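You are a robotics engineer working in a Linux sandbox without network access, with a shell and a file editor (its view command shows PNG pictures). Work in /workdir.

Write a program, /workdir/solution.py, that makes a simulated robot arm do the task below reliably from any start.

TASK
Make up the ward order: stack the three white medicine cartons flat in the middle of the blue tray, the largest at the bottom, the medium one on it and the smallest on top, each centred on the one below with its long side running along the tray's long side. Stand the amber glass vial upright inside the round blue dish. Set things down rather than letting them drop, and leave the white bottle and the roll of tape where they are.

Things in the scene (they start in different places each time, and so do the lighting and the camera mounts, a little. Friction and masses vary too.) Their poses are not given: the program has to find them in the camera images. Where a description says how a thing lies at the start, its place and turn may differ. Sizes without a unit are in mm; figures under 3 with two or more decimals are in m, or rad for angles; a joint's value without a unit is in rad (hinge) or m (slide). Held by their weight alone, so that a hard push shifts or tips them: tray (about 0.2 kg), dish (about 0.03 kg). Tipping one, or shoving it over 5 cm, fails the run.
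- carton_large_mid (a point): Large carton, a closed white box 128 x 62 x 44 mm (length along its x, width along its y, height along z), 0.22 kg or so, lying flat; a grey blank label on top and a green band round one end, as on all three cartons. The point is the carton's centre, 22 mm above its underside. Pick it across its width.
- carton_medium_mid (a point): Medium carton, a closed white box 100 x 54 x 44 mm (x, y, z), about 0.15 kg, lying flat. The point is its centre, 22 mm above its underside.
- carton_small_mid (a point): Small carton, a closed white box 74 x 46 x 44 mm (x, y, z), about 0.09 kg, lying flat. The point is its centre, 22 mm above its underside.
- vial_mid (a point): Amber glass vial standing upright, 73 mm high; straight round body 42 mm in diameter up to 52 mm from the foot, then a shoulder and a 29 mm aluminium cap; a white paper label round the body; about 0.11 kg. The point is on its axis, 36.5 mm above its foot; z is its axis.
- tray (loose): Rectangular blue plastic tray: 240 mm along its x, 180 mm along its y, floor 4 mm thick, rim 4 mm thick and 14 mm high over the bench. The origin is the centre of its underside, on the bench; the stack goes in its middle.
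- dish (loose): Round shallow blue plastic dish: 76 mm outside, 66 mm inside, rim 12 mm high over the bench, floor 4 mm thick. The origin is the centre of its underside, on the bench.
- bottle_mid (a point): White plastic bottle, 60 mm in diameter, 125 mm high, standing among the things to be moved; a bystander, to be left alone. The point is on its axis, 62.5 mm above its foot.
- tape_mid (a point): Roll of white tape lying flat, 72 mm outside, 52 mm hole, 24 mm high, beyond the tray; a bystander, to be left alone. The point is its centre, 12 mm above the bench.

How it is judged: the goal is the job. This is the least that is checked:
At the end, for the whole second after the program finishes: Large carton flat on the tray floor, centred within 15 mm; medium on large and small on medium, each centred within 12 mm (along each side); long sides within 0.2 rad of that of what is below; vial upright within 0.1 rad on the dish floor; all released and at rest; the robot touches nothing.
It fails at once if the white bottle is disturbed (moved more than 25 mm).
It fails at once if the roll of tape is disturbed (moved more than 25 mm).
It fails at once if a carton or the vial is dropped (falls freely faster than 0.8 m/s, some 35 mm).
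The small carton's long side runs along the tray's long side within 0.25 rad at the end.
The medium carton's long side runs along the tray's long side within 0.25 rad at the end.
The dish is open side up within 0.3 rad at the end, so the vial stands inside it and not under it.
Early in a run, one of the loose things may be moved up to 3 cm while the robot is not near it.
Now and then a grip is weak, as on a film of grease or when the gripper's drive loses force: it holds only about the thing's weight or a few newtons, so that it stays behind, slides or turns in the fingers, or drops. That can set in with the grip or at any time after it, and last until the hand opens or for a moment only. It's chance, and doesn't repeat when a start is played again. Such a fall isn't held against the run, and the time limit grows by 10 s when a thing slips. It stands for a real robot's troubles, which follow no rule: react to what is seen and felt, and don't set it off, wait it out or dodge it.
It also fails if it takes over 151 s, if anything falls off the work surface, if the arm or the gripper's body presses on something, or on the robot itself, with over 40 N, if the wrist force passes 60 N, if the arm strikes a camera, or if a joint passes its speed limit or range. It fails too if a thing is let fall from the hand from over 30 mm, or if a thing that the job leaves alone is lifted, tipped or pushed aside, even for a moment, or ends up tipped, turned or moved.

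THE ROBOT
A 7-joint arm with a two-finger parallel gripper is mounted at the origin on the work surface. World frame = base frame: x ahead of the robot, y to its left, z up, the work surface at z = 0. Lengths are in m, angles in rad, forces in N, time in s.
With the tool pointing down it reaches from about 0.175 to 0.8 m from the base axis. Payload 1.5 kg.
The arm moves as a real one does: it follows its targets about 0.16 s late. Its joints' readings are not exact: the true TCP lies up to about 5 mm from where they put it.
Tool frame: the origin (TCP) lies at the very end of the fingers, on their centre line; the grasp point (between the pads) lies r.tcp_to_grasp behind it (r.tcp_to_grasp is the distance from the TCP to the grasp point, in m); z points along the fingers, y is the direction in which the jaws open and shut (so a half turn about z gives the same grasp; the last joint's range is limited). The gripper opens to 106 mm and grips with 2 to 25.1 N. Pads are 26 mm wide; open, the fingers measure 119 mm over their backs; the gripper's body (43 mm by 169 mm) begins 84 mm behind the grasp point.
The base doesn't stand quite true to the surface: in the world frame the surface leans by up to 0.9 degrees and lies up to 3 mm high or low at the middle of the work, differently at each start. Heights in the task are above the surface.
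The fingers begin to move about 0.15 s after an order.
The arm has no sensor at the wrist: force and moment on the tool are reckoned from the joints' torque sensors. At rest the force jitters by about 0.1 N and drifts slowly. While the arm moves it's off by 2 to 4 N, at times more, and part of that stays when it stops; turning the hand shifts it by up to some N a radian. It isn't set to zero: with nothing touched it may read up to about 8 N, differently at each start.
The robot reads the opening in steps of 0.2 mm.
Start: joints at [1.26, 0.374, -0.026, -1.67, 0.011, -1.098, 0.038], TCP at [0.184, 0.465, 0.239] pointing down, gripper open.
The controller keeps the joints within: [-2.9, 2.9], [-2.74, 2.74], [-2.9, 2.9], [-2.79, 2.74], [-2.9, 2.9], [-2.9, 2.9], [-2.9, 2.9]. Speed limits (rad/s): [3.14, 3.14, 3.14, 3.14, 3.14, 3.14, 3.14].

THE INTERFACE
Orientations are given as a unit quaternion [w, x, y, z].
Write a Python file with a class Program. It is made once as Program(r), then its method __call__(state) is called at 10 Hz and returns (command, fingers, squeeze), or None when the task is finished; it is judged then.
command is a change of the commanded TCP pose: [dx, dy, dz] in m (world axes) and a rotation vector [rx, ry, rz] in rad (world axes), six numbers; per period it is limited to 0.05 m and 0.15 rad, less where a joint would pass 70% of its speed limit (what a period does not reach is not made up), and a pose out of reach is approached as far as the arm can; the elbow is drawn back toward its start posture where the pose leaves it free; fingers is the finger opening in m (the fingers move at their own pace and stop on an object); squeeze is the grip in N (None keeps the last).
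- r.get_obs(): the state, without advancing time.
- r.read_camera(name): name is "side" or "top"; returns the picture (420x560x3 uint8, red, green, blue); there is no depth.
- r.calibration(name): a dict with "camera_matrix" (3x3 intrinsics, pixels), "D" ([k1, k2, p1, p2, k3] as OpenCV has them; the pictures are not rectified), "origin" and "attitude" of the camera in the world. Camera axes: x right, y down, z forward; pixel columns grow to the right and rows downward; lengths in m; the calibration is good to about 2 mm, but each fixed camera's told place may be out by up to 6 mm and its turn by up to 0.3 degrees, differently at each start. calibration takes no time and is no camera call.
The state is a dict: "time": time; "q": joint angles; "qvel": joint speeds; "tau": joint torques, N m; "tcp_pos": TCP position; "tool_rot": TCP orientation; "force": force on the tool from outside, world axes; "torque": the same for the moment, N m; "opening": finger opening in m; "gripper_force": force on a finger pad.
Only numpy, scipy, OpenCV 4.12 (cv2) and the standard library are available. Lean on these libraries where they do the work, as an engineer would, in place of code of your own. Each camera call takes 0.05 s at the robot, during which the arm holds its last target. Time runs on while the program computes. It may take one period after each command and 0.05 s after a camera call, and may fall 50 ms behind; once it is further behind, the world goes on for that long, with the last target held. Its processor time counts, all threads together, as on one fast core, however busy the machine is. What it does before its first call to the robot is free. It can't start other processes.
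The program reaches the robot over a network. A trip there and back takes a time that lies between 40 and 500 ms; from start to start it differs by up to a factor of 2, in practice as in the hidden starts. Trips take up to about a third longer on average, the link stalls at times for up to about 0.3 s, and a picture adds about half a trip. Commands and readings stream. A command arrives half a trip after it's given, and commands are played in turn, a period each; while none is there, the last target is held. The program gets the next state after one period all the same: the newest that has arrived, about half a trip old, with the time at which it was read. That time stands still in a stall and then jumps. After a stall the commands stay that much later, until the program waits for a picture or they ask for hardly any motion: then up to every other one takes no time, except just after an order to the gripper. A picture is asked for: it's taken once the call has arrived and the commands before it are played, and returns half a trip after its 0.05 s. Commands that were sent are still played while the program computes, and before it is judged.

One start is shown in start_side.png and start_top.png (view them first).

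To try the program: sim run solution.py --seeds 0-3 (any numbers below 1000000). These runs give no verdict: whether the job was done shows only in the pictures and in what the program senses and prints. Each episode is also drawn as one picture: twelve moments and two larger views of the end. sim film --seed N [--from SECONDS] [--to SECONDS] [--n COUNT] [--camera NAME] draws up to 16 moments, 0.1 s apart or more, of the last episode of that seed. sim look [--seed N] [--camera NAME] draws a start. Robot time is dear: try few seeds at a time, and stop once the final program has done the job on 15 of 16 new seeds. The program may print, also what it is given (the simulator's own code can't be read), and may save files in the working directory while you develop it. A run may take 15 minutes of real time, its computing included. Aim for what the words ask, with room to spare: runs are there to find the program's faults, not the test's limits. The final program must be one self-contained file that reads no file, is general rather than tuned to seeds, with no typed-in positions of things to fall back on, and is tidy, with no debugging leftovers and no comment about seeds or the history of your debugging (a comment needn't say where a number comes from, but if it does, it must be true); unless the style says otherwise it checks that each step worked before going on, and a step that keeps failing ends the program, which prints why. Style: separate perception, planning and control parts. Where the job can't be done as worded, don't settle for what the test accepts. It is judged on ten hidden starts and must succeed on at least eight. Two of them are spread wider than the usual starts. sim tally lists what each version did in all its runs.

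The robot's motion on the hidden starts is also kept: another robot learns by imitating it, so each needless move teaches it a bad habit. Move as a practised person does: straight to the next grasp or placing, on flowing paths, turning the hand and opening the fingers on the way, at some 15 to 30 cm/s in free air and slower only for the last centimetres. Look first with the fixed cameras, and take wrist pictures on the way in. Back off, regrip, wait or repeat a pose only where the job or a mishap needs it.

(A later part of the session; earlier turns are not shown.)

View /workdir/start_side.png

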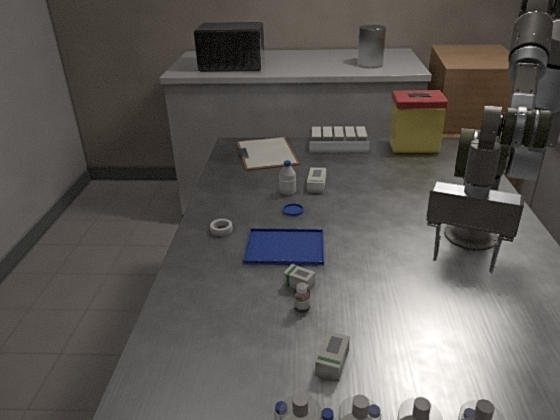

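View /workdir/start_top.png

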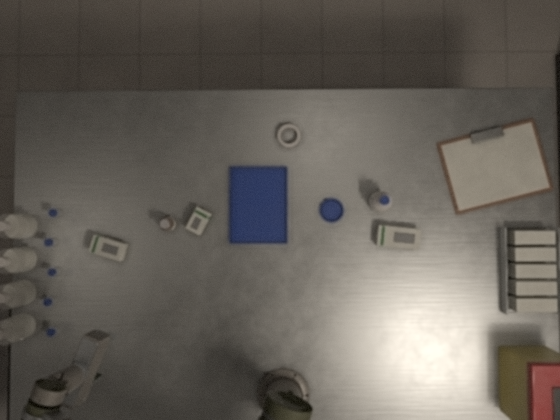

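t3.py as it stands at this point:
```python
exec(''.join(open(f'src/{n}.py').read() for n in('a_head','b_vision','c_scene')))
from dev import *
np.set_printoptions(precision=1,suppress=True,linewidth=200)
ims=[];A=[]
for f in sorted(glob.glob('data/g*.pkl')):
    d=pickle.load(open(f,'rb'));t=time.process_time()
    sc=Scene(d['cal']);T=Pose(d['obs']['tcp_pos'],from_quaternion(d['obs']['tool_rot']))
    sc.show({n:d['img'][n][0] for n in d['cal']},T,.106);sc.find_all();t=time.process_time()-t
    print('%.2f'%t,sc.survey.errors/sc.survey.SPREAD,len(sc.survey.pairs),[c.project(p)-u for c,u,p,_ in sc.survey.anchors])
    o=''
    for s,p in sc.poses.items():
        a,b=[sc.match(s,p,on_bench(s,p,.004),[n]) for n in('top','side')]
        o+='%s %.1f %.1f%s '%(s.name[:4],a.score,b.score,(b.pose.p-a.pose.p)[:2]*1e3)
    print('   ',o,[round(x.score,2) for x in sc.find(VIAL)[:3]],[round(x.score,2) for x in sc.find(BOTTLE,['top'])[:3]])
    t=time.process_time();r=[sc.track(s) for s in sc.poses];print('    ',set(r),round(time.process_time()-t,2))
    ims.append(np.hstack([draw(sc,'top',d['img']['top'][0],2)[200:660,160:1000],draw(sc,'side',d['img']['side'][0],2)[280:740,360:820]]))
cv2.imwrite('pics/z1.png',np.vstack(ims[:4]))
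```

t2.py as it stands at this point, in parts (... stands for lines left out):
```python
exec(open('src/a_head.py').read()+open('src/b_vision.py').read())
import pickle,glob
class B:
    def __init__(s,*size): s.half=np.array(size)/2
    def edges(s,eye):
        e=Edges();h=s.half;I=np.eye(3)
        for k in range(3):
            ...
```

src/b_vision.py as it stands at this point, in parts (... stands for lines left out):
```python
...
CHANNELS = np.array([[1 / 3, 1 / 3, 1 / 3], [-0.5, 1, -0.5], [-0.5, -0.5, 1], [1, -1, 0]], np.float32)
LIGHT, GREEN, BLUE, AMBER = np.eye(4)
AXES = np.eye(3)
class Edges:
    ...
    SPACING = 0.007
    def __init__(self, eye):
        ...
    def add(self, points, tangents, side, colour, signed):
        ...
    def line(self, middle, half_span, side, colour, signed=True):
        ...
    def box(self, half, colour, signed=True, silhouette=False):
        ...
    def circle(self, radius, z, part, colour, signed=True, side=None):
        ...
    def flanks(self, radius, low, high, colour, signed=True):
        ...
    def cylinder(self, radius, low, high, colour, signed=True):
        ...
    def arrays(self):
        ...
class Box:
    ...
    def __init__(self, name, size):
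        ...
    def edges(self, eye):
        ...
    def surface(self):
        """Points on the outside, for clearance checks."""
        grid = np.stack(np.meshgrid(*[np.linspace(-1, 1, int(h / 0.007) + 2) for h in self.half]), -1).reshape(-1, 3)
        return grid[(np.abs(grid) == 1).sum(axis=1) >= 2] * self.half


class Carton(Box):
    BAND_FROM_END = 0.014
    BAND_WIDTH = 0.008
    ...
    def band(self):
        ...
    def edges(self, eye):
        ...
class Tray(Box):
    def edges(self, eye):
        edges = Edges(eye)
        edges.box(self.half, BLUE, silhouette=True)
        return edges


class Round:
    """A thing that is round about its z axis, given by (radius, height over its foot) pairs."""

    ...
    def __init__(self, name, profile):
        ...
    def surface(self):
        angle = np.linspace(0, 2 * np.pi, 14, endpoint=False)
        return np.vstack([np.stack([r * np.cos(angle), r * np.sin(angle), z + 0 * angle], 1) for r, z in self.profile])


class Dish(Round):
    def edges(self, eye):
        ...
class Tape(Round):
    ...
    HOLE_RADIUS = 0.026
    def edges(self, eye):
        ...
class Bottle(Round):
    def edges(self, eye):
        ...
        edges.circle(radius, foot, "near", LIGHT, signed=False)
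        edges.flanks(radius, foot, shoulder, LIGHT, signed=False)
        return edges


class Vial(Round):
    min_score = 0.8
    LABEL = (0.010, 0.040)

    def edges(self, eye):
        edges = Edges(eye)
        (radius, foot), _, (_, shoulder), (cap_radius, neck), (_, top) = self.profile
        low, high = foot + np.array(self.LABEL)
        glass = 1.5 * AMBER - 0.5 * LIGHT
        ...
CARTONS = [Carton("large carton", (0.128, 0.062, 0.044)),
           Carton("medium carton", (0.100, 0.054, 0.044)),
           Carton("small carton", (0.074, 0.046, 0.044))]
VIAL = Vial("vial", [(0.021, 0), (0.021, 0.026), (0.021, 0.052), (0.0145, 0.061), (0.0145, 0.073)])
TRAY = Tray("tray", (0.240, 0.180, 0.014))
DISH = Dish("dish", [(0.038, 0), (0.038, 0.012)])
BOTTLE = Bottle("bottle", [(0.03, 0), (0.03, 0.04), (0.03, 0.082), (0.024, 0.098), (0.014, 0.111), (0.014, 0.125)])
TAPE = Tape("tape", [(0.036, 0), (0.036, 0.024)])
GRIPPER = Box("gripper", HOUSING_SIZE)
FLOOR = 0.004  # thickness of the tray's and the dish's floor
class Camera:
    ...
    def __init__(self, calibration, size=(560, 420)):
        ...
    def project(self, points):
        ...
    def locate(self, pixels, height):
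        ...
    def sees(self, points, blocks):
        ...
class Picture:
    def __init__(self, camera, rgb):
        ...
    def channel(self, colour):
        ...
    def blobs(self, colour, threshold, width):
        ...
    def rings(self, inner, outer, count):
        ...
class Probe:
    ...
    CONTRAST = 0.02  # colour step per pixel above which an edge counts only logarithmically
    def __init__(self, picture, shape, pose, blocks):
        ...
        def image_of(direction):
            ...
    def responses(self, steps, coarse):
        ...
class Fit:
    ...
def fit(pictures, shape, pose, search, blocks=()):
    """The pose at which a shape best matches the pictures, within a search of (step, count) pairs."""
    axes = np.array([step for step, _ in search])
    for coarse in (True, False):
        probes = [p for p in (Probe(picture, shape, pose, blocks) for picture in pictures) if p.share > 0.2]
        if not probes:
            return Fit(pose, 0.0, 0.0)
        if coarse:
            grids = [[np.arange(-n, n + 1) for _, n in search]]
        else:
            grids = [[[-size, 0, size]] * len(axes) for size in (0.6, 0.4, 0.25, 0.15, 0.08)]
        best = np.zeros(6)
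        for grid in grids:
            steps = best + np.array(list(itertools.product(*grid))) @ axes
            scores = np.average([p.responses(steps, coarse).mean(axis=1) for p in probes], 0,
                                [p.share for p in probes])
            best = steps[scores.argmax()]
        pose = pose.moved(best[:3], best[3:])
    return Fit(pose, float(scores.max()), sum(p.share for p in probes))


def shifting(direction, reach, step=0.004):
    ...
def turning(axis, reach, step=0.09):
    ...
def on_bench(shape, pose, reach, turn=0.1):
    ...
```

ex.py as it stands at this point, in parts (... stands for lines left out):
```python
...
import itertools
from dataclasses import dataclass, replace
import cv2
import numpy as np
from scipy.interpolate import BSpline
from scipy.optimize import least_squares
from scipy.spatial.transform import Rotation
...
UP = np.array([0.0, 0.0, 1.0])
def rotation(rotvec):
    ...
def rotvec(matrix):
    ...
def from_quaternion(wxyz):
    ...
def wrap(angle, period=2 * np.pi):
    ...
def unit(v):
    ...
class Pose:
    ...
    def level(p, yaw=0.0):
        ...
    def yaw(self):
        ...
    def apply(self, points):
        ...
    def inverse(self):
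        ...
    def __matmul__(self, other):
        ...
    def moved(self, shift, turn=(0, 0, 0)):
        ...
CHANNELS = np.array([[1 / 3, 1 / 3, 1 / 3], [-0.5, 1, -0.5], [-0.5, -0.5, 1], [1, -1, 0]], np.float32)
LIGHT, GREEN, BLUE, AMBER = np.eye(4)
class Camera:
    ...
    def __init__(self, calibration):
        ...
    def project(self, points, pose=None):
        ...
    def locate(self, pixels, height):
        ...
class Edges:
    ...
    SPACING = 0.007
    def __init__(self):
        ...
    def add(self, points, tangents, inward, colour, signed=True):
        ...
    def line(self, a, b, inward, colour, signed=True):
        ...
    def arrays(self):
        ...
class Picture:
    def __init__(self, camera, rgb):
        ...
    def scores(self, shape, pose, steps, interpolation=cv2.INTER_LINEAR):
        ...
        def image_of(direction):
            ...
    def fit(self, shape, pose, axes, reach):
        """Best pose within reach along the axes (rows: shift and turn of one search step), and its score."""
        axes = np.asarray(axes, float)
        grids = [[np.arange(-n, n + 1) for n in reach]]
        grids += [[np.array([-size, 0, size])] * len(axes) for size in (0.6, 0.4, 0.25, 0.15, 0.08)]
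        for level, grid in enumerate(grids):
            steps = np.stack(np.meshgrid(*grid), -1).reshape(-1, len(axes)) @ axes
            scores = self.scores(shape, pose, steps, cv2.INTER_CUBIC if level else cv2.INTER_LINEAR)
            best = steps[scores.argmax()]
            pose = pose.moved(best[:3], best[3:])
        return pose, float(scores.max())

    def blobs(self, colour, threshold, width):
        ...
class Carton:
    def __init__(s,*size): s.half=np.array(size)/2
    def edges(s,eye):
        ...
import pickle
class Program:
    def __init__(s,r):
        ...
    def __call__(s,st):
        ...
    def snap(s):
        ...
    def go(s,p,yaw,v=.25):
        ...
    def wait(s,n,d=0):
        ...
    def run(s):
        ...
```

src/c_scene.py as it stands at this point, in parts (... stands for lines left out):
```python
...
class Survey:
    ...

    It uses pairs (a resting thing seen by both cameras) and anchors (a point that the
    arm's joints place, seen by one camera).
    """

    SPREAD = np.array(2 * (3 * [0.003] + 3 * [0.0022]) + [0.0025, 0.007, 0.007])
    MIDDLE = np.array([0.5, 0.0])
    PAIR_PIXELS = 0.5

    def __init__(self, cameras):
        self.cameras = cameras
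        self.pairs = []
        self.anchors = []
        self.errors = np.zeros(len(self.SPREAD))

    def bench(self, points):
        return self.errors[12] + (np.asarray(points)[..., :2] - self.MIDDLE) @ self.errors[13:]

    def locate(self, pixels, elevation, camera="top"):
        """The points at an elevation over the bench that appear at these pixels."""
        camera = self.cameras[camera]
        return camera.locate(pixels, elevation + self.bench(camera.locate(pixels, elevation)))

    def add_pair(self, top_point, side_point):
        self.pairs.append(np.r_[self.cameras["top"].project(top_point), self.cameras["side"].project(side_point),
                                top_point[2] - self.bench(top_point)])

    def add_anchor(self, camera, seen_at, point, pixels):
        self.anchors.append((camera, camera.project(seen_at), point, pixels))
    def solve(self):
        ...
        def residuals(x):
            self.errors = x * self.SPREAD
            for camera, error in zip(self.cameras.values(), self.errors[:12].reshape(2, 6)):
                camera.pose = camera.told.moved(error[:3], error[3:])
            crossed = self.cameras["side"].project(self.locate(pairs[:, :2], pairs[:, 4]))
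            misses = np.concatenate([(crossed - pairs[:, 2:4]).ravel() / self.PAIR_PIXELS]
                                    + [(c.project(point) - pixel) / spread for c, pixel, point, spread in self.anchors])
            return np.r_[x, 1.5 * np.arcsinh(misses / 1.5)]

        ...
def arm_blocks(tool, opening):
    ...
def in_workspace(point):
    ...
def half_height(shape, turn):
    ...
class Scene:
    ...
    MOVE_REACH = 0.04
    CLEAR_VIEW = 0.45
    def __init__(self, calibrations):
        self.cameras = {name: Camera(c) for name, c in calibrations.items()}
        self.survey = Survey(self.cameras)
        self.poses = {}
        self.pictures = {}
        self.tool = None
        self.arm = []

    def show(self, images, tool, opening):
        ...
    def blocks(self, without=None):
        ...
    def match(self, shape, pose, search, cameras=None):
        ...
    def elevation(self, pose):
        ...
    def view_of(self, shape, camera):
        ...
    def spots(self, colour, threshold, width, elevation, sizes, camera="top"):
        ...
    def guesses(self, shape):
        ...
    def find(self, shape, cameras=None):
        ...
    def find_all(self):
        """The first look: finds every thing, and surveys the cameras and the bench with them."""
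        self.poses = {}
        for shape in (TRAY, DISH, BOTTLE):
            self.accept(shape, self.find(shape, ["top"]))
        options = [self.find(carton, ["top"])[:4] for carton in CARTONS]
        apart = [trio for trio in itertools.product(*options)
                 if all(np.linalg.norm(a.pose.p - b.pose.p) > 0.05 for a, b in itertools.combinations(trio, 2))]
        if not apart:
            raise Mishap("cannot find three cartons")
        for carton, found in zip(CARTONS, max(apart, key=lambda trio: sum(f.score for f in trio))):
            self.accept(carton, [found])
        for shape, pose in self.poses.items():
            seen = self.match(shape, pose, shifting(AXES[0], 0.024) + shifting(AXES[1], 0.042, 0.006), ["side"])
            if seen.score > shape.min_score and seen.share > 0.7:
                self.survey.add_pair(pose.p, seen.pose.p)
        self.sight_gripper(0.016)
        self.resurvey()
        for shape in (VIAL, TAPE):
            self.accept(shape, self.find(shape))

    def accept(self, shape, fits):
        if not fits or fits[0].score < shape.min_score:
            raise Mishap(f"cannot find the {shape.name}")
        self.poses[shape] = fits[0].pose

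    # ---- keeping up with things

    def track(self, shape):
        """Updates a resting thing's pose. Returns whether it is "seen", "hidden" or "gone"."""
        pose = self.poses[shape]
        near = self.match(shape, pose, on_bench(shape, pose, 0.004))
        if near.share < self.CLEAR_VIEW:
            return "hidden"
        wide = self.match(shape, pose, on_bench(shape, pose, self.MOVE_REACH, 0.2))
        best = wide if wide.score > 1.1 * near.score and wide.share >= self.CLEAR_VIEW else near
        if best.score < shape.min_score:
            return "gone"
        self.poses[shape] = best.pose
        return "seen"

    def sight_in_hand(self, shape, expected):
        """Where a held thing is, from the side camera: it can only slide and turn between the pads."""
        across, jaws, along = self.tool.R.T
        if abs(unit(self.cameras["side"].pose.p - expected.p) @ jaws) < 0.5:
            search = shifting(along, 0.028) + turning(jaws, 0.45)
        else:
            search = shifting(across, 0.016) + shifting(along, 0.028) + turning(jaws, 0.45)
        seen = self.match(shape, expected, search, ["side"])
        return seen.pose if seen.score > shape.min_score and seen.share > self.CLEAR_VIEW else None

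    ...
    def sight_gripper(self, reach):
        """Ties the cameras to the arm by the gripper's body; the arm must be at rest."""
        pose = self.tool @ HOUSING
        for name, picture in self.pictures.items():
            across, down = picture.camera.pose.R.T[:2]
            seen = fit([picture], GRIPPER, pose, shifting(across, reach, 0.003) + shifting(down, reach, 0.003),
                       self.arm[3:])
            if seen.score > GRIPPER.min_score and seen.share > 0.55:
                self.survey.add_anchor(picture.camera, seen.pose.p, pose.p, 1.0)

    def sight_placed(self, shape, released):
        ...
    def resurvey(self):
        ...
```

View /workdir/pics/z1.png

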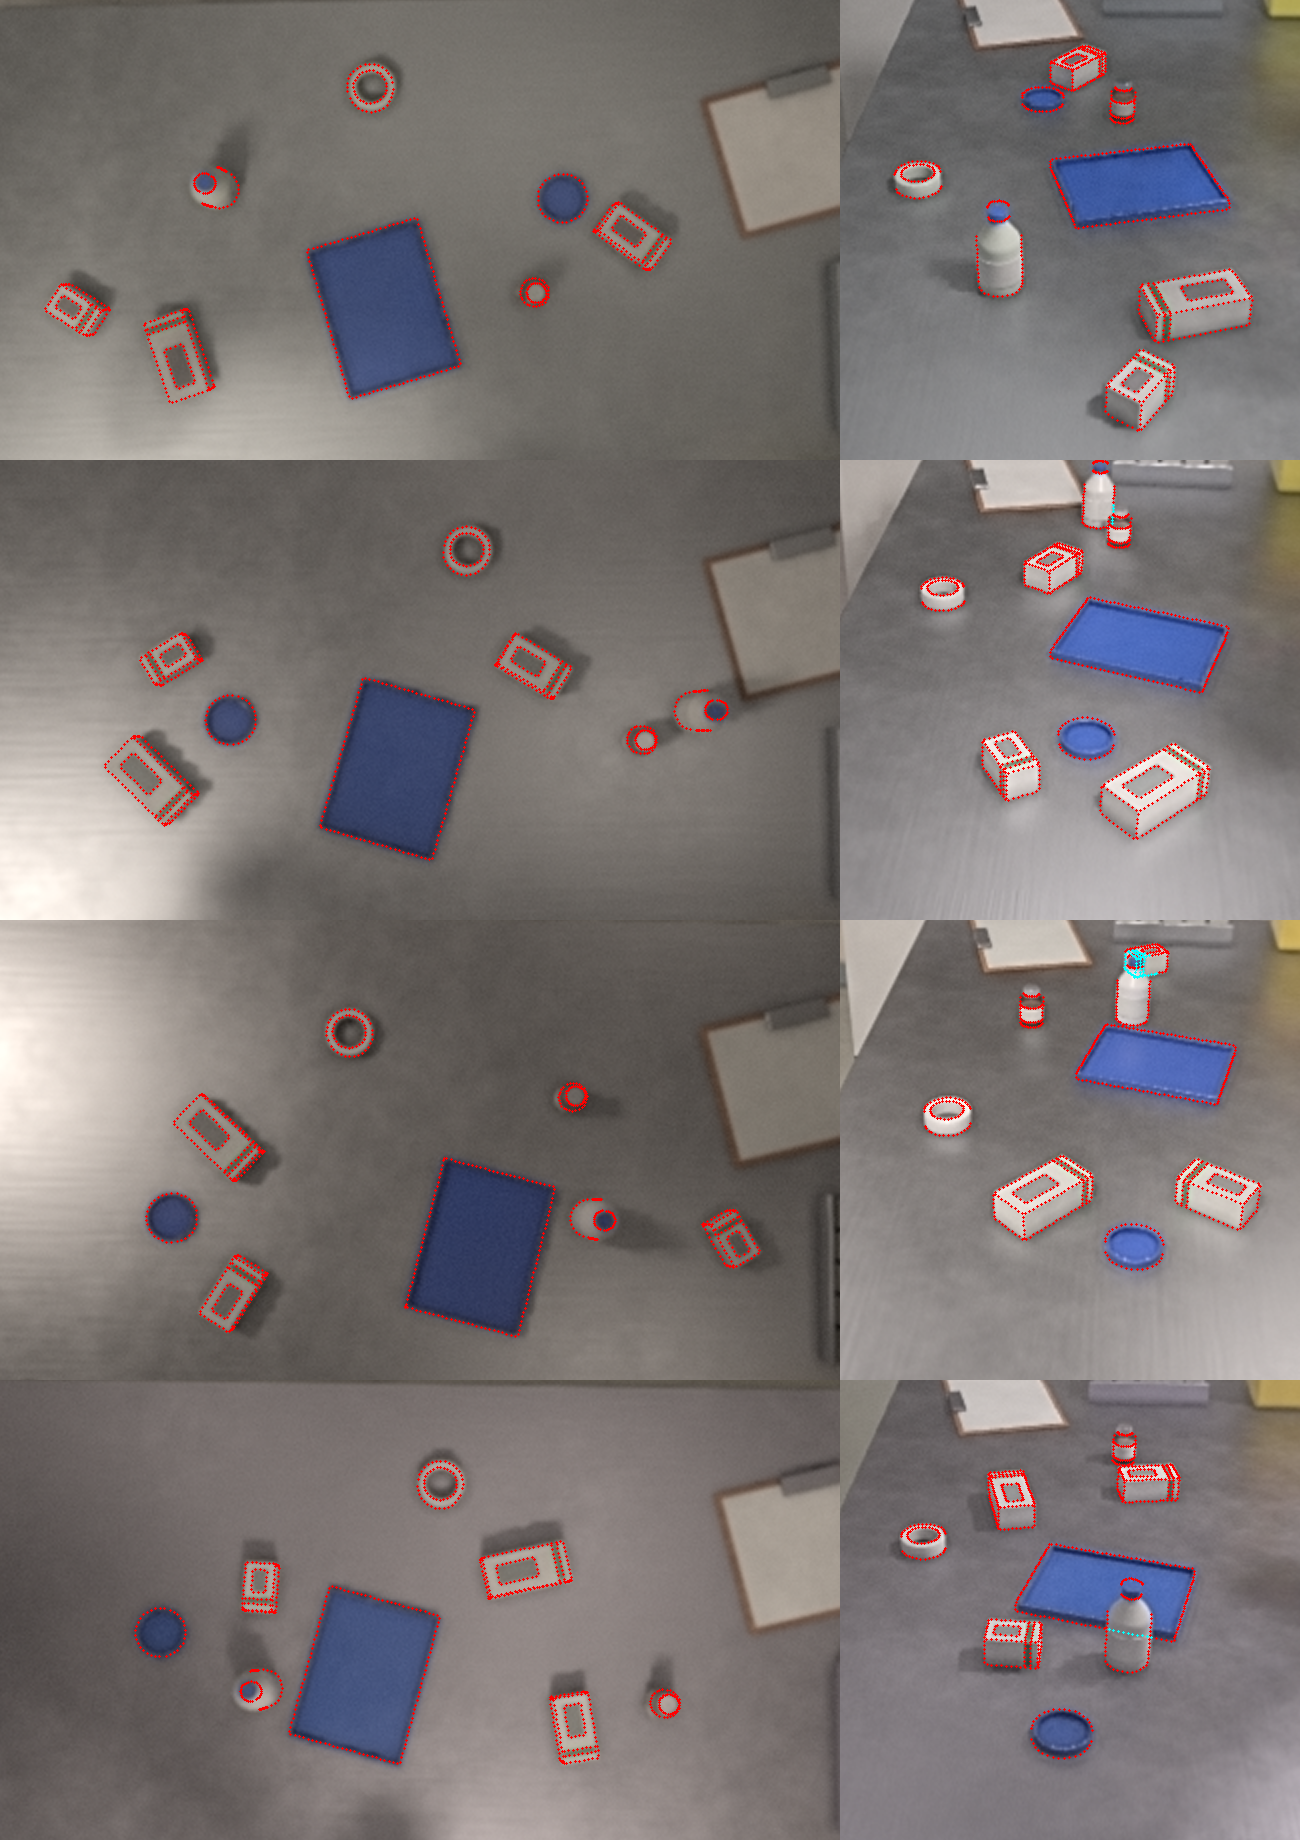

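```bash
cd /workdir; python3 - <<'E'
import re
def sub(f,a,b):
    s=open(f).read();assert a in s,a;open(f,'w').write(s.replace(a,b))
v='src/b_vision.py';c='src/c_scene.py'
sub(v,'''        return grid[(np.abs(grid) == 1).sum(axis=1) >= 2] * self.half
''','''        return grid[np.abs(grid).max(axis=1) == 1] * self.half
''')
sub(v,'''        edges.box(self.half, BLUE, silhouette=True)
        return edges
''','''        edges.box(self.half, BLUE, silhouette=True)
        return edges

    def surface(self):
        points = super().surface()
        return points[(points[:, 2] > 0) & (np.abs(points[:, :2]) == self.half[:2]).any(axis=1)]
''')
sub(v,'''        return np.vstack([np.stack([r * np.cos(angle), r * np.sin(angle), z + 0 * angle], 1) for r, z in self.profile])
''','''        rings = np.vstack([self.profile, self.profile[-1] * [0.4, 1]])
        return np.vstack([np.stack([r * np.cos(angle), r * np.sin(angle), z + 0 * angle], 1) for r, z in rings])
''')
sub(v,'LABEL = (0.010, 0.040)','LABEL = (0.011, 0.041)')
sub(v,'np.array(list(itertools.product(*grid))) @ axes','np.stack(np.meshgrid(*grid), -1).reshape(-1, len(axes)) @ axes')
sub(c,'    PAIR_PIXELS = 0.5\n','')
sub(c,'def add_pair(self, top_point, side_point):','def add_pair(self, top_point, side_point, pixels):')
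sub(c,'top_point[2] - self.bench(top_point)])','top_point[2] - self.bench(top_point), pixels])')
sub(c,'(-1, 5)','(-1, 6)')
sub(c,'(crossed - pairs[:, 2:4]).ravel() / self.PAIR_PIXELS','((crossed - pairs[:, 2:4]) / pairs[:, 5:]).ravel()')
sub(c,'add_pair(pose.p, seen.pose.p)','add_pair(pose.p, seen.pose.p, 0.4 if shape in CARTONS else 1.0)')
sub(c,'self.arm[3:])','self.arm[3:4])')
sub(c,'        self.poses = {}\n        self.pictures','        self.poses = {}\n        self.best_scores = {}\n        self.pictures')
sub(c,'        self.poses[shape] = fits[0].pose\n','        self.poses[shape] = fits[0].pose\n        self.best_scores[shape] = max(fits[0].score, 2.0)\n')
s=open(c).read()
a=s.index('    def track(');b=s.index('    def sight_in_hand')
s=s[:a]+'''    def check(self, shape):
        """Whether a resting thing is "still" there, has "moved", is "hidden" or is "gone", and its pose."""
        pose = self.poses[shape]
        best = self.match(shape, pose, on_bench(shape, pose, 0.004))
        if best.share < self.CLEAR_VIEW:
            return "hidden", pose
        if best.score < 0.85 * self.best_scores[shape]:
            wide = self.match(shape, pose, on_bench(shape, pose, self.MOVE_REACH, 0.2))
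            if wide.score > 1.1 * best.score and wide.share >= self.CLEAR_VIEW:
                best = wide
        if best.score < shape.min_score:
            return "gone", pose
        self.best_scores[shape] = max(self.best_scores[shape], best.score)
        pixels = [np.linalg.norm(p.camera.project(best.pose.p) - p.camera.project(pose.p))
                  for p in self.pictures.values()]
        return "moved" if max(pixels) > 2 else "still", best.pose

    def update(self):
        """Follows all resting things in new pictures from both cameras. Returns what became of each."""
        states = {}
        for shape in self.poses:
            states[shape], self.poses[shape] = self.check(shape)
        return states

    def relocate(self, shape):
        """Looks for a thing that has fallen: anywhere, any way up, on anything. Returns whether it was found."""
        self.poses.pop(shape, None)
        fits = [self.match(shape, pose, on_bench(shape, pose, 0.012, 0.15) + shifting(UP, 0.0, 0.003))
                for pose in self.guesses(shape)]
        fits = [f for f in fits if f.share > 0.8 and f.score > 1.35 * shape.min_score
                and all(np.linalg.norm(f.pose.p - p.p) > 0.035 for s, p in self.poses.items() if s in CARTONS)]
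        if fits:
            self.poses[shape] = max(fits, key=lambda f: f.score).pose
        return bool(fits)

'''+s[b:]
open(c,'w').write(s)
E
cat > src/d_plan.py <<'E'
# =============================================================================
# Planning
# =============================================================================
# The hand keeps its jaws level, so its pose is a "stance": (x, y, z, yaw, tilt about the jaws' axis).

DOWN = np.diag([1.0, -1.0, -1.0])
SUPPORTS = {CARTONS[0]: TRAY, CARTONS[1]: CARTONS[0], CARTONS[2]: CARTONS[1], VIAL: DISH}
BYSTANDERS = (BOTTLE, TAPE)
HOVER = 0.03  # straight rise and descent next to a thing's resting place
WRIST_TURN = 2.45  # largest yaw of the hand against the direction in which the arm reaches


def turns_of(stances):
    return Rotation.from_euler("ZY", np.asarray(stances)[..., 3:]).as_matrix() @ DOWN


def tool_pose(stance):
    return Pose(np.array(stance[:3]), turns_of(stance))


def stance_of(tool):
    azimuth = np.arctan2(tool.p[1], tool.p[0])
    yaw = azimuth + wrap(np.arctan2(tool.R[0, 1], -tool.R[1, 1]) - azimuth)
    return np.r_[tool.p, yaw, np.arctan2(-tool.R[2, 0], -tool.R[2, 2])]


def raised(stance, height):
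    return stance + [0, 0, height, 0, 0]


def shortfall(value, wanted):
    return max(0.0, 1 - value / wanted) ** 2


class Obstacles:
    """The things on the bench as a cloud of points; the bystanders count as a little larger."""

    def __init__(self, poses):
        clouds = [pose.apply(shape.surface()) for shape, pose in poses.items()]
        self.points = np.vstack(clouds).astype(np.float32)
        self.pads = np.repeat([0.007 * (shape in BYSTANDERS) for shape in poses], [len(c) for c in clouds])
        self.bystanders = [(poses[shape].p[:2], shape.half[0]) for shape in BYSTANDERS]

    def clearance(self, stances, blocks):
        """For each stance, the distance from blocks fixed to the tool to the nearest thing."""
        stances = np.atleast_2d(stances)
        near = (np.abs(self.points[:, :2] - stances[::4, None, :2].astype(np.float32)).max(axis=2) < 0.2).any(axis=0)
        points, pads, turns = self.points[near], self.pads[near], turns_of(stances)
        least = np.full(len(stances), 1.0)
        for block in blocks:
            to_block = (turns @ block.pose.R).transpose(0, 2, 1)
            centre = to_block @ (stances[:, :3] + turns @ block.pose.p)[..., None]
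            local = to_block.astype(np.float32) @ points.T - centre.astype(np.float32)
            outside = np.abs(local) - block.half[:, None].astype(np.float32)
            distance = np.sqrt(np.square(np.maximum(outside, 0)).sum(axis=1)) + np.minimum(outside.max(axis=1), 0)
            least = np.minimum(least, (distance - pads).min(axis=1, initial=1.0))
        return least


def hand_with(opening):
    return [Block(Pose.level(centre), half) for centre, half in zip(*hand_blocks(opening))]


@dataclass(frozen=True)
class Grip:
    shape: object
    width: float
    in_hand: Pose  # the thing's pose in the tool frame

    def stance_for(self, pose):
        """The stance that puts the held thing at a pose."""
        stance = stance_of(pose @ self.in_hand.inverse())
        stance[:3] = pose.p - turns_of(stance) @ self.in_hand.p
        return stance

    @property
    def release_opening(self):
        return min(MAX_OPENING, self.width + 0.026)


@dataclass(frozen=True)
class Pick:
    stance: np.ndarray
    opening: float
    grip: Grip
    hover: float


class Planner:
    """Decides what to move next, how to take it, and the paths of the hand."""

    WANTED_CLEARANCE = 0.017
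    PATH_MARGIN = 0.025

    def __init__(self, scene, tcp_to_grasp):
        self.scene = scene
        self.tcp_to_grasp = tcp_to_grasp

    # ---- the order

    def goal(self, shape):
        support = SUPPORTS[shape]
        under = self.scene.poses[support]
        top = support.half[2] if support in CARTONS else FLOOR - support.half[2]
        return Pose.level(under.p + (top + shape.half[2]) * UP, self.scene.poses[TRAY].yaw)

    def in_place(self, shape):
        pose, goal = self.scene.poses[shape], self.goal(shape)
        off = goal.inverse().apply(pose.p)
        if pose.R[2, 2] < 0.99 or abs(off[2]) > 0.012:
            return False
        if shape is VIAL:
            return np.hypot(*off[:2]) < 0.014
        tolerance = 0.011 if SUPPORTS[shape] is TRAY else 0.008
        return np.abs(off[:2]).max() < tolerance and abs(wrap(pose.yaw - goal.yaw, np.pi)) < 0.1

    def next_thing(self):
        return next((shape for shape in SUPPORTS if not self.in_place(shape)), None)

    # ---- grasps

    def posture_cost(self, stance, before):
        if abs(stance[3] - np.arctan2(stance[1], stance[0])) > WRIST_TURN:
            return np.inf
        return 0.3 * abs(stance[3] - before[3])

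    def tip_cost(self, stance, shape, pose):
        """Penalty for finger tips that come near what the thing rests on."""
        lowest = stance[2] - PAD_WIDTH / 2 * abs(np.sin(stance[4]))
        return 30 * shortfall(lowest - pose.p[2] + half_height(shape, pose.R), 0.016)

    def room_cost(self, clearance):
        return 12 * shortfall(clearance, self.WANTED_CLEARANCE)

    def grasps(self, shape, now):
        """Candidate (cost, stance, opening, width) for taking a thing, before obstacles are considered."""
        pose = self.scene.poses[shape]
        width = 2 * shape.half[1]
        if shape.round:
            yaws, shifts, rises, tilts = np.arange(24) * np.pi / 12, [0], [0], [0]
        else:
            yaws, rises, tilts = pose.yaw + np.array([0, np.pi]), [0.007, 0.013], [0, 0.2, -0.2, 0.4, -0.4]
            shifts = shape.half[0] * np.array([0, 0.15, -0.15, 0.3, -0.3])
        azimuth = np.arctan2(pose.p[1], pose.p[0])
        for yaw, shift, rise, tilt, spare in itertools.product(azimuth + wrap(yaws - azimuth), shifts, rises, tilts,
                                                               (0.044, 0.034, 0.024, 0.016)):
            along = np.array([np.cos(yaw), np.sin(yaw), 0])
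            tcp = pose.p + shift * along + rise * UP - self.tcp_to_grasp * (np.sin(tilt) * along + np.cos(tilt) * UP)
            stance = np.r_[tcp, yaw, tilt]
            cost = (self.posture_cost(stance, now) + 60 * abs(shift) + 60 * rise + 2 * abs(tilt) - 5 * spare + 0.25)
            yield cost, stance, min(MAX_OPENING, width + spare), width

    def pick(self, shape, now):
        pose = self.scene.poses[shape]
        everything, others = Obstacles(self.scene.poses), self.obstacles_without(shape)
        best_cost, best = np.inf, None
        for cost, stance, opening, width in sorted(self.grasps(shape, now), key=lambda g: g[0]):
            if cost >= best_cost:
                break
            clearance = everything.clearance(stance, hand_with(opening))[0]
            cost += self.room_cost(clearance) + self.tip_cost(stance, shape, pose)
            if clearance < 0.002 or cost >= best_cost:
                continue
            grip = Grip(shape, width, tool_pose(stance).inverse() @ pose)
            cost += self.placing(grip, stance, others)[0]
            if cost < best_cost:
                hover = pose.p[2] + half_height(shape, pose.R) + 0.02 - stance[2]
                best_cost, best = cost, Pick(stance, opening, grip, hover)
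        if best is None:
            raise Failure(f"no room for the fingers round the {shape.name}")
        return best

    def obstacles_without(self, shape):
        return Obstacles({s: pose for s, pose in self.scene.poses.items() if s is not shape})

    def placing(self, grip, now, obstacles):
        """Cost and pose of the best way to put a held thing at its goal."""
        goal = self.goal(grip.shape)
        count = 24 if grip.shape.round else 2
        poses = [goal.moved(0, UP * 2 * np.pi * k / count) for k in range(count)]
        stances = np.array([grip.stance_for(pose) for pose in poses])
        room = obstacles.clearance(stances, hand_with(grip.release_opening))
        costs = [self.posture_cost(s, now) + self.room_cost(c + 0.005) + self.tip_cost(s, grip.shape, goal)
                 for s, c in zip(stances, room)]
        return min(costs), poses[int(np.argmin(costs))]

    # ---- paths

    def path(self, start, lift, end, opening, obstacles, grip=None):
        """Stances that rise straight by lift, then follow the shortest clear arc to come down on end."""
        first = raised(start, lift)
        blocks = hand_with(opening)
        if grip:
            sagged = grip.in_hand.moved(0.008 * AXES[2])
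            blocks.append(Block(sagged, grip.shape.half + [0, 0, 0.008]))
        chord = end - first
        span = np.linalg.norm(chord[:2])
        side = np.r_[-chord[1], chord[0], 0, 0, 0] / max(span, 1e-6)
        rises = min(0.035, 0.25 * span) + np.array([0, 0.03, 0.06, 0.1, 0.15, 0.21])
        controls = []
        for a, b, bulge in itertools.product(rises if lift else np.r_[0, rises[1:]], rises,
                                             (0, 0.06, -0.06, 0.12, -0.12, 0.19, -0.19)):
            over_start, over_end = raised(first, a), raised(end, b)
            middle = [over_start + share * (over_end - over_start) + bulge * side for share in (0.25, 0.75)]
            controls.append([first, over_start, *middle, over_end, end])
        spline = BSpline([0, 0, 0, 0, 1 / 3, 2 / 3, 1, 1, 1, 1], np.eye(6), 3)
        arcs = spline(np.linspace(0, 1, 28)) @ np.array(controls)
        costs = np.linalg.norm(np.diff(arcs[..., :3], axis=1), axis=2).sum(axis=1)
        radius = np.linalg.norm(arcs[..., :2], axis=2)
        costs += 10 * (np.maximum(0.25 - radius, 0) + np.maximum(radius - 0.76, 0)).max(axis=1)
        if grip:
            for centre, size in obstacles.bystanders:
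                gap = np.linalg.norm(arcs[..., :2] - centre, axis=2).min(axis=1) - size - grip.shape.half[0]
                costs += 3 * np.maximum(0.02 - gap, 0)
        at_ends = obstacles.clearance(np.array([first, end]), blocks[:])
        best_miss, best = np.inf, None
        for k in np.argsort(costs):
            from_ends = np.linalg.norm(arcs[k][:, None, :3] - [first[:3], end[:3]], axis=2)
            needed = np.minimum(self.PATH_MARGIN, (at_ends - 0.003 + 0.15 * from_ends).min(axis=1))
            miss = (needed - obstacles.clearance(arcs[k], blocks)).max()
            if miss < best_miss:
                best_miss, best = miss, k
            if miss <= 0:
                break
        arc = spline(np.linspace(0, 1, 120)) @ np.array(controls[best])
        return np.vstack([np.linspace(start, first, 12, endpoint=False), arc]) if lift else arc


def timed(path, start_speed=0.0, end_speed=0.0, top_speed=0.28, acceleration=0.7):
    """Stances along a path, one per control period, slowing for bends and at the ends."""
    metric = np.diff(path, axis=0) * [1, 1, 1, 0.23, 0.4]
    keep = np.linalg.norm(metric, axis=1) > 1e-6
    if not keep.any():
        return path[-1:]
    path, metric = path[np.r_[True, keep]], metric[keep]
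    length = np.linalg.norm(metric, axis=1)
    bend = np.linalg.norm(np.diff(unit(metric), axis=0), axis=1) / ((length[1:] + length[:-1]) / 2)
    limit = np.r_[start_speed ** 2, np.clip(acceleration / (bend + 1e-9), 0.05 ** 2, top_speed ** 2), end_speed ** 2]
    distance = np.r_[0, np.cumsum(length)]
    speed = np.sqrt((limit + 2 * acceleration * np.abs(distance[:, None] - distance)).min(axis=1))
    time = np.r_[0, np.cumsum(2 * length / np.maximum(speed[1:] + speed[:-1], 1e-3))]
    ticks = np.linspace(0, time[-1], int(np.ceil(time[-1] / PERIOD)) + 1)[1:]
    return np.stack([np.interp(ticks, time, column) for column in path.T], 1)


E
sed -i 's/^UP = np.array.*/&\nPERIOD = 0.1/' src/a_head.py
cat > src/e_ctrl.py <<'E'
# =============================================================================
# Control
# =============================================================================
# Motions are generators that yield one command per control period.

class Arm:
    """Streams stances to the robot and watches what it feels."""

    START = np.array([0.184, 0.465, 0.239])  # the commanded TCP position before the first command
    SQUEEZE = 16.0
    BUMP_FORCE = 14.0
    TOUCH_FORCE = 3.5
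    TOUCH_SPEED = 0.011

    def __init__(self, state):
        self.state = state
        self.fresh = True
        self.opening = MAX_OPENING
        self.grip = None
        self.forces = deque([np.array(state["force"])], maxlen=9)
        self.last_step = np.zeros(5)
        self.target = self.tool
        if np.linalg.norm(self.target.p - self.START) < 0.015:
            self.target = tool_pose(np.r_[self.START, self.stance[3], 0])

    def observe(self, state):
        self.fresh = state["time"] > self.state["time"]
        self.state = state
        if self.fresh:
            self.forces.append(np.array(state["force"]))

    @property
    def tool(self):
        """The measured pose."""
        return Pose(np.array(self.state["tcp_pos"]), from_quaternion(self.state["tool_rot"]))

    @property
    def stance(self):
        """The commanded pose."""
        return stance_of(self.target)

    def command(self, stance):
        target = tool_pose(stance)
        change = np.r_[target.p - self.target.p, rotvec(target.R @ self.target.R.T)]
        change /= max(1, np.linalg.norm(change[:3]) / 0.045, np.linalg.norm(change[3:]) / 0.145)
        before, self.target = self.stance, self.target.moved(change[:3], change[3:])
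        self.last_step = self.stance - before
        return change, self.opening, self.SQUEEZE

    def hold(self):
        return self.command(self.stance)

    def check_grip(self):
        if self.grip and abs(self.state["opening"] - self.grip.width) > 0.005:
            raise Mishap(f"the {self.grip.shape.name} slipped")

    def follow(self, stances, opening=None, open_above=-np.inf):
        """Moves through stances; the fingers go to an opening once the hand is above a height."""
        for stance in stances:
            self.check_grip()
            if np.linalg.norm(self.forces[-1] - np.median(self.forces, axis=0)) > self.BUMP_FORCE:
                raise Mishap("the hand met something")
            if opening is not None and stance[2] >= open_above:
                self.opening = opening
            yield self.command(stance)

    def brake(self):
        for _ in range(2):
            yield self.command(self.stance + 0.5 * self.last_step)

    def settle(self):
        """Waits until the arm is at rest, and takes over its pose if it fell short of the commands."""
        for k in range(25):
            yield self.hold()
            if k >= 3 and self.fresh and np.abs(self.state["qvel"]).max() < 0.03:
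                break
        if self.off_target(0.004, 0.03):
            self.target = self.tool

    def off_target(self, distance, angle):
        return (np.linalg.norm(self.tool.p - self.target.p) > distance
                or np.linalg.norm(rotvec(self.tool.R @ self.target.R.T)) > angle)

    def await_fingers(self, done):
        for _ in range(20):
            if done(self.state):
                return True
            yield self.hold()
        return False

    def lower_until_touch(self, expected, early, late):
        """Lowers a held thing: quickly to early above the expected stance, then slowly to late below it."""
        slow_from = raised(expected, early)
        approach = timed(np.linspace(self.stance, slow_from, 20), 0.05, self.TOUCH_SPEED, 0.08, 0.2)
        step = self.TOUCH_SPEED * PERIOD
        creep = [raised(slow_from, -depth) for depth in np.arange(step, early + late, step)]
        free = [force[2] for force in list(self.forces)[-3:]]
        for stance in [*approach, *creep, *3 * creep[-1:]]:
            for _ in range(5):
                if self.fresh:
                    break
                yield self.hold()
            self.check_grip()
            if self.forces[-1][2] - np.median(free[-8:]) > self.TOUCH_FORCE:
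                yield self.command(np.r_[self.stance[:2], self.tool.p[2] + 0.0005, self.stance[3:]])
                return
            free.append(self.forces[-1][2])
            yield self.command(stance)


class Program:
    MAX_TRIES = 6
    GLANCE_SPEED = 0.07

    def __init__(self, r):
        self.r = r
        self.scene = Scene({name: r.calibration(name) for name in ("top", "side")})
        self.planner = Planner(self.scene, r.tcp_to_grasp)
        self.arm = Arm(r.get_obs())
        self.lift = 0.0  # how far the hand must rise straight before it may move sideways
        self.unconfirmed = {}  # things put down but not yet seen there, with the pose they were let go at
        self.steps = self.run()

    def __call__(self, state):
        self.arm.observe(state)
        try:
            return next(self.steps, None)
        except Failure as failure:
            print(f"Stopped: {failure}.")
            return None

    def run(self):
        self.first_look()
        tries = Counter()
        while True:
            shape = self.arm.grip.shape if self.arm.grip else self.planner.next_thing()
            tries[shape] += 1
            if tries[shape] > self.MAX_TRIES:
                raise Failure(f"the {shape.name} keeps going wrong" if shape else "cannot confirm the result")
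            try:
                if shape is None:
                    if (yield from self.confirm()):
                        print("The order is made up.")
                        return
                    continue
                if not self.arm.grip:
                    yield from self.take(shape)
                yield from self.deliver()
            except Mishap as mishap:
                print(f"{self.arm.state['time']:.1f} s: {mishap}.")
                yield from self.recover()

    # ---- looking

    def look(self, cameras=("top", "side")):
        images = {name: self.r.read_camera(name) for name in cameras}
        self.arm.observe(self.r.get_obs())
        self.scene.show(images, self.arm.tool, self.arm.state["opening"])

    def first_look(self):
        for attempt in range(3):
            self.look()
            try:
                return self.scene.find_all()
            except Mishap as mishap:
                if attempt == 2:
                    raise Failure(str(mishap)) from None

    def review(self):
        """Brings the scene up to date from the last pictures of both cameras."""
        states = self.scene.update()
        for shape, state in states.items():
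            if state in ("still", "moved"):
                self.unconfirmed.pop(shape, None)
        return [shape for shape, state in states.items() if state == "gone" and shape not in BYSTANDERS]

    def has_moved(self, shape):
        """Whether the last glance, backed by a look with both cameras, shows a thing out of its place."""
        if self.scene.check(shape)[0] == "still":
            return False
        self.look()
        state, pose = self.scene.check(shape)
        if state == "gone":
            raise Mishap(f"the {shape.name} is not where it was")
        if state == "moved":
            self.scene.poses[shape] = pose
        return state == "moved"

    # ---- the steps

    def travel(self, end, opening, obstacles, end_speed):
        start = self.arm.stance
        lift, self.lift = self.lift, 0.0
        path = self.planner.path(start, lift, end, opening, obstacles, self.arm.grip)
        yield from self.arm.follow(timed(path, end_speed=end_speed), None if self.arm.grip else opening,
                                   start[2] + lift if lift else -np.inf)

    def take(self, shape):
        arm, scene = self.arm, self.scene
        for _ in range(3):
            pick = self.planner.pick(shape, arm.stance)
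            yield from self.travel(raised(pick.stance, pick.hover), pick.opening, Obstacles(scene.poses),
                                   self.GLANCE_SPEED)
            scene.show({}, arm.target, pick.opening)
            self.look([max(scene.cameras, key=lambda camera: scene.view_of(shape, camera))])
            if not self.has_moved(shape):
                break
        else:
            raise Mishap(f"the {shape.name} does not stay put")
        yield from arm.follow(timed(np.linspace(arm.stance, pick.stance, 20), self.GLANCE_SPEED, 0, 0.14, 0.4))
        arm.opening = 0.0
        yield arm.hold()

        # While the fingers close, look over the whole bench.
        self.look()
        resting = scene.poses.pop(shape)
        scene.arm.append(Block(resting, shape.half))
        scene.sight_gripper(0.009)
        for placed, released in self.unconfirmed.items():
            if placed in CARTONS and placed is not shape:
                scene.sight_placed(placed, released)
        scene.poses[shape] = resting
        scene.resurvey()
        resting = scene.poses.pop(shape)
        lost = self.review()
        scene.poses[shape] = resting
        self.lift = pick.hover
        if lost or self.planner.next_thing() not in (shape, None):
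            raise Mishap("things are not where they were left")

        yield from arm.await_fingers(lambda s: s["gripper_force"] > 1 and s["opening"] < pick.grip.width + 0.003)
        if abs(arm.state["opening"] - pick.grip.width) > 0.004:
            raise Mishap(f"the fingers did not close on the {shape.name}")
        offset = arm.tool.inverse().apply(resting.p) * [1, 0, 1]
        arm.grip = replace(pick.grip, in_hand=Pose(offset, pick.grip.in_hand.R))
        self.taken_from = scene.poses.pop(shape)
        self.unconfirmed.pop(shape, None)
        self.lift = HOVER

    def deliver(self):
        arm, scene, shape = self.arm, self.scene, self.arm.grip.shape
        for _ in range(3):
            obstacles = Obstacles(scene.poses)
            goal = self.planner.placing(arm.grip, arm.stance, obstacles)[1]
            yield from self.travel(raised(arm.grip.stance_for(goal), HOVER), arm.grip.width, obstacles,
                                   self.GLANCE_SPEED)
            self.look(["side"])
            arm.check_grip()
            sure = self.refresh_grip()
            scene.arm.append(Block(arm.tool @ arm.grip.in_hand, shape.half))
            if not self.has_moved(SUPPORTS[shape]):
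                break
        yield from arm.lower_until_touch(arm.grip.stance_for(goal), 0.006 if sure else 0.016, 0.010)
        grip, arm.grip = arm.grip, None
        arm.opening = grip.release_opening
        yield from arm.await_fingers(lambda s: s["opening"] > grip.width + 0.004)
        released = arm.tool @ grip.in_hand
        self.unconfirmed[shape] = scene.poses[shape] = Pose(np.r_[released.p[:2], goal.p[2]], goal.R)
        self.lift = goal.p[2] + shape.half[2] + 0.008 - arm.stance[2]

    def refresh_grip(self):
        """Corrects the held thing's pose in the hand from the last picture. Returns whether it was seen."""
        grip, tool = self.arm.grip, self.scene.tool
        seen = self.scene.sight_in_hand(grip.shape, tool @ grip.in_hand)
        if seen is None:
            return False
        now = tool.inverse() @ seen
        slid = np.linalg.norm(now.p - grip.in_hand.p) > 0.007
        turned = np.linalg.norm(rotvec(now.R @ grip.in_hand.R.T)) > 0.12
        if not (slid or turned):
            now = Pose(np.r_[now.p[0], grip.in_hand.p[1:]], grip.in_hand.R)
        self.arm.grip = replace(grip, in_hand=now)
        return True

    def confirm(self):
        """Lifts the hand clear and checks the whole order."""
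        start = self.arm.stance
        yield from self.arm.follow(timed(np.linspace(start, raised(start, self.lift + 0.05), 20)))
        self.lift = 0.0
        self.look()
        if self.review() or self.unconfirmed:
            yield from self.search([])
        return self.planner.next_thing() is None and not self.unconfirmed

    # ---- mishaps

    def recover(self):
        arm = self.arm
        yield from arm.brake()
        lost = []
        if arm.grip:
            lost, arm.grip = [arm.grip.shape], None
        arm.opening = MAX_OPENING
        self.lift = 0.05
        yield from self.search(lost)

    def search(self, lost):
        start = self.arm.stance
        back = np.r_[0.27 * unit(start[:2]), 0.24, start[3], 0]
        yield from self.travel(back, self.arm.opening, Obstacles(self.scene.poses), 0)
        self.look()
        for shape in lost + self.review():
            if not self.scene.relocate(shape):
                raise Failure(f"cannot find the {shape.name}")
E
sed -i 's/^from dataclasses.*/from collections import Counter, deque\n&/' src/a_head.py
cat > tail.py <<'E'


import pickle as _pk, time as _t, os as _os
_P=Program
np.set_printoptions(precision=1,suppress=True,linewidth=200)
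class Program(_P):
    def __init__(s,r):
        super().__init__(r);s.L=[];s.I=[];s.E=[];s.cal={n:r.calibration(n) for n in('top','side')}
        s.id='%d'%(abs(s.cal['top']['origin'][0])*1e7%1e5);print('id',s.id)
        sc=s.scene;show=sc.show
        def sh(im,tool,op):
            if im:s.I.append(dict(t=s.arm.state['time'],im=im,tool=(tool.p,tool.R),op=op,poses={k.name:(p.p,p.R) for k,p in sc.poses.items()},err=sc.survey.errors.copy(),grip=s.arm.grip and (s.arm.grip.shape.name,s.arm.grip.in_hand.p,s.arm.grip.in_hand.R)))
            show(im,tool,op)
        sc.show=sh;ck=sc.check
        def c(shape):
            p=sc.poses[shape];st,q=ck(shape)
            if st!='still':s.ev('check',list(sc.pictures),shape.name,st,(q.p-p.p)*1e3)
            return st,q
        sc.check=c;sih=sc.sight_in_hand
        def h(shape,e):
            q=sih(shape,e);s.ev('inhand',shape.name,None if q is None else ((q.p-e.p)@sc.tool.R*1e3,np.degrees(rotvec(q.R@e.R.T)@sc.tool.R)[1].round(1)));return q
        sc.sight_in_hand=h;pk=s.planner.pick
        def p(*a):
            t=_t.process_time();k=pk(*a);s.ev('pick',a[0].name,(k.stance[:3]*1e3),np.degrees(k.stance[3:]),round(k.opening*1e3),k.grip.in_hand.p*1e3,'%.2fs'%(_t.process_time()-t));return k
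        s.planner.pick=p;lw=s.arm.lower_until_touch
        def l(e,*a):
            r=yield from lw(e,*a);s.ev('touch',((s.arm.tool.p-e[:3])*1e3),round(s.arm.forces[-1][2]-np.median(s.arm.forces,0)[2],1));return r
        s.arm.lower_until_touch=l
    def ev(s,*a): s.E.append('%.1f '%s.arm.state['time']+' '.join(map(str,a)))
    def __call__(s,st):
        try:o=super().__call__(st)
        except Exception:
            import traceback;traceback.print_exc();o=None
        s.L.append((st,s.arm.stance,s.arm.opening))
        if o is None:
            for k in SUPPORTS:
                try:g=s.planner.goal(k);p=s.scene.poses[k];print('  end',k.name,g.inverse().apply(p.p)*1e3,'%.1f'%np.degrees(wrap(p.yaw-g.yaw,np.pi)),end=';')
                except KeyError:pass
            print();open(f'runs/{s.id}.txt','w').write('\n'.join(s.E)+'\n')
            _pk.dump((s.cal,s.L,s.I),open(f'runs/{s.id}.pkl','wb'))
        return o
E
mkdir -p runs; cat > mk.sh <<'E'
cat src/[a-e]_*.py > solution.py; cat solution.py tail.py > dbg.py
E
cat > go.sh <<'E'
sh mk.sh; sim run ${2:-dbg.py} --seeds $1 > out.txt; cat out.txt >> all_out.txt
python3 - <<'P'
import re,os
for l in open('out.txt'):
    print(l.rstrip().replace('peaks (forces smoothed over 0.04 s; joint_speed as a share of its limit):',''))
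    m=re.match(r'\s+id (\d+)',l)
    if m and os.path.exists(f'runs/{m[1]}.txt') and not os.environ.get('Q'):print(''.join('       '+x for x in open(f'runs/{m[1]}.txt')),end='')
P
E
sed -i 's/sc.track(s)/sc.check(s)[0]/' t3.py; python3 t3.py | grep -v tray; sh go.sh 0-1
```

```text
0.18 [ 0.7 -1.2 -0.7 -1.4 -0.8 -0.5  0.1  0.1  0.1  0.1 -0.   0.5  0.4 -0.3  0.2] 6 [array([ 0.8, -0.8]), array([ 0.1, -0.4])]
     {'still'} 0.04
0.17 [-0.4 -0.4 -0.4 -0.4  0.5  0.3  0.6  0.1  0.  -0.6 -0.7  0.3 -0.3 -0.4  1.5] 6 [array([ 0.5, -0.5]), array([0.2, 0.4])]
     {'still'} 0.04
0.16 [-0.5 -0.2 -0.2 -0.2  0.3  0.2 -0.8 -0.   1.  -1.   0.7 -0.5 -0.2  0.3  0.7] 5 [array([0.1, 1. ]), array([ 0.2, -0.2])]
     {'still'} 0.03
0.18 [ 0.6 -0.1 -0.2 -0.2 -0.7  1.   0.2 -0.3  0.4 -0.4 -0.1 -1.   0.1 -0.7  0.1] 6 [array([ 0. , -0.2]), array([-0.3, -0.3])]
     {'still'} 0.04
0.18 [ 0.2 -0.1 -0.4 -0.  -0.4  0.9  0.4  0.1 -0.  -0.8 -0.1 -0.6 -0.3  0.3  1.5] 6 [array([0.1, 0.1]), array([-0.6,  0.6])]
     {'still'} 0.03
0.16 [ 0.4  0.3 -0.2  0.4 -0.4 -0.4  0.5 -0.1 -0.4 -0.  -0.4  0.6 -0.7  0.2 -0.5] 6 [array([ 0.2, -0.5]), array([-0.3,  1.3])]
     {'still'} 0.03
0.20 [ 0.7  0.4  0.3  0.3 -0.8 -0.9  0.5 -0.4 -0.1  0.2  0.1  0.9  0.6 -0.2  0.5] 6 [array([-0.8,  0.1]), array([-1.1, -0.8])]
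     {'still'} 0.03
0.17 [ 0.6  0.4 -0.1  0.3 -0.5  0.1  0.1  0.3 -0.1 -0.3 -0.1 -0.4  0.2  0.1  1.5] 6 [array([-0.5, -0.9]), array([0.1, 0. ])]
     {'still'} 0.04
0.17 [-0.   0.  -0.2 -0.1  0.  -0.1  0.6  0.5 -0.6  0.7 -0.5  0.3  0.2 -0.2 -0. ] 6 [array([-0.2, -0.1]), array([-0.3,  0.5])]
     {'still'} 0.04
0.18 [-0.6 -0.3 -0.5 -0.3  0.6  0.9 -0.  -0.5  1.3 -1.5 -0.4 -0.5 -1.  -1.  -0.4] 6 [array([ 1.2, -0.2]), array([0.6, 0.1])]
     {'still'} 0.04
0.19 [ 0.4 -0.3 -0.5 -0.4 -0.4  0.8  1.  -0.5  0.7 -0.8 -0.3 -0.1  0.1 -0.2  0.7] 6 [array([ 0.1, -0.5]), array([-0.6, -0.6])]
     {'still'} 0.03
0.17 [ 1.4  0.2 -0.2  0.3 -1.6 -0.4 -0.8  0.1 -0.4 -0.1  0.3 -0.6 -0.7  0.2 -0.1] 5 [array([ 0.2, -0.4]), array([-0.1,  1.4])]
     {'still'} 0.04
seed 0: ran (36.19 s, 1.62 s of it while the program computed)
   {'wrist_N': 22.56, 'joint_speed': 0.33}
  printed:
    id 51017
       0.3 pick large carton [436.4 377.4  20.9] [46.6  0. ] 106 [ 0.   0.  -4.5] 0.01s
       6.4 inhand large carton (array([-0.4, -0. , -5.3]), np.float64(1.1))
       6.4 check ['side'] tray moved [6.7 9.9 0. ]
       6.7 check ['top', 'side'] tray moved [8.  9.9 0. ]
       7.2 inhand large carton (array([-3.7,  0. , -1.5]), np.float64(0.9))
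       8.5 touch [ 0.7 -0.3  0.5] 12.1
       8.8 pick medium carton [ 605.6 -211.8   14.5] [57.4  0. ] 98 [ 0.   0.  -4.5] 0.01s
       14.9 inhand medium carton (array([-1.3,  0. , -9. ]), np.float64(-0.4))
       15.8 touch [ 0.4 -0.4  7.8] 18.6
       16.1 pick small carton [620.8 347.9  20.9] [-57.6   0. ] 90 [ 0.   0.  -4.5] 0.01s
       22.5 inhand small carton (array([ 3.7,  0. , -4.7]), np.float64(-0.4))
       23.9 touch [ 0.4 -0.3 -0.4] 10.6
       24.4 pick vial [ 492.3 -372.9   22. ] [-15.   0.] 86 [  0.    0.  -11.5] 0.01s
       28.4 check ['top', 'side'] bottle hidden [0. 0. 0.]
       32.2 inhand vial (array([-4. ,  0. , -6.5]), np.float64(-0.4))
       33.2 touch [1.8 0.  5.7] 8.9
    The order is made up.
      end large carton [-0.1  1.6  0. ] -1.3;  end medium carton [ 3.1 -2.8  0. ] 0.9;  end small carton [ 2.2  0.4 -0. ] -0.2;  end vial [-4.   1.2  0. ] 15.0;
seed 1: ran (32.71 s, 1.24 s of it while the program computed)
   {'wrist_N': 23.18, 'joint_speed': 0.25}
  printed:
    id 72824
       0.3 pick large carton [387.9 352.1  19.3] [19.5  0. ] 106 [ 0.   0.  -4.5] 0.01s
       6.0 inhand large carton (array([-0.9, -0. , -5.5]), np.float64(-0.8))
       7.4 touch [ 0.9 -0.3 -0.2] 13.2
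       7.7 pick medium carton [ 557.5 -354.9   18.1] [52.6  0. ] 98 [ 0.   0.  -4.5] 0.01s
       14.2 inhand medium carton (array([ -0.7,   0. , -11.3]), np.float64(-2.6))
       15.0 touch [ 1.1 -0.1 10.9] 18.6
       15.3 pick small carton [462.  505.5  18.5] [55.6  0. ] 90 [ 0.   0.  -4.5] 0.01s
       22.1 inhand small carton (array([ 1.3, -0. , -4.4]), np.float64(0.4))
       23.5 touch [ 0.7 -0.3  0.2] 13.0
       23.8 pick vial [ 475.7 -201.4   25.6] [15.  0.] 86 [  0.    0.  -11.5] 0.00s
       28.8 inhand vial (array([-4. ,  0. , -7.7]), np.float64(0.4))
       29.7 touch [ 1.2 -1.   6.6] 4.8
    The order is made up.
      end large carton [ 0.4  5.  -0. ] -0.8;  end medium carton [-3.2  2.5  0. ] 2.1;  end small carton [1.5 1.1 0. ] 1.1;  end vial [ 2.4 -2.4  0. ] -15.2;
seed 0 drawn, picture: /workdir/pics/film_15_0.png
seed 1 drawn, picture: /workdir/pics/film_15_1.png
2 run
```

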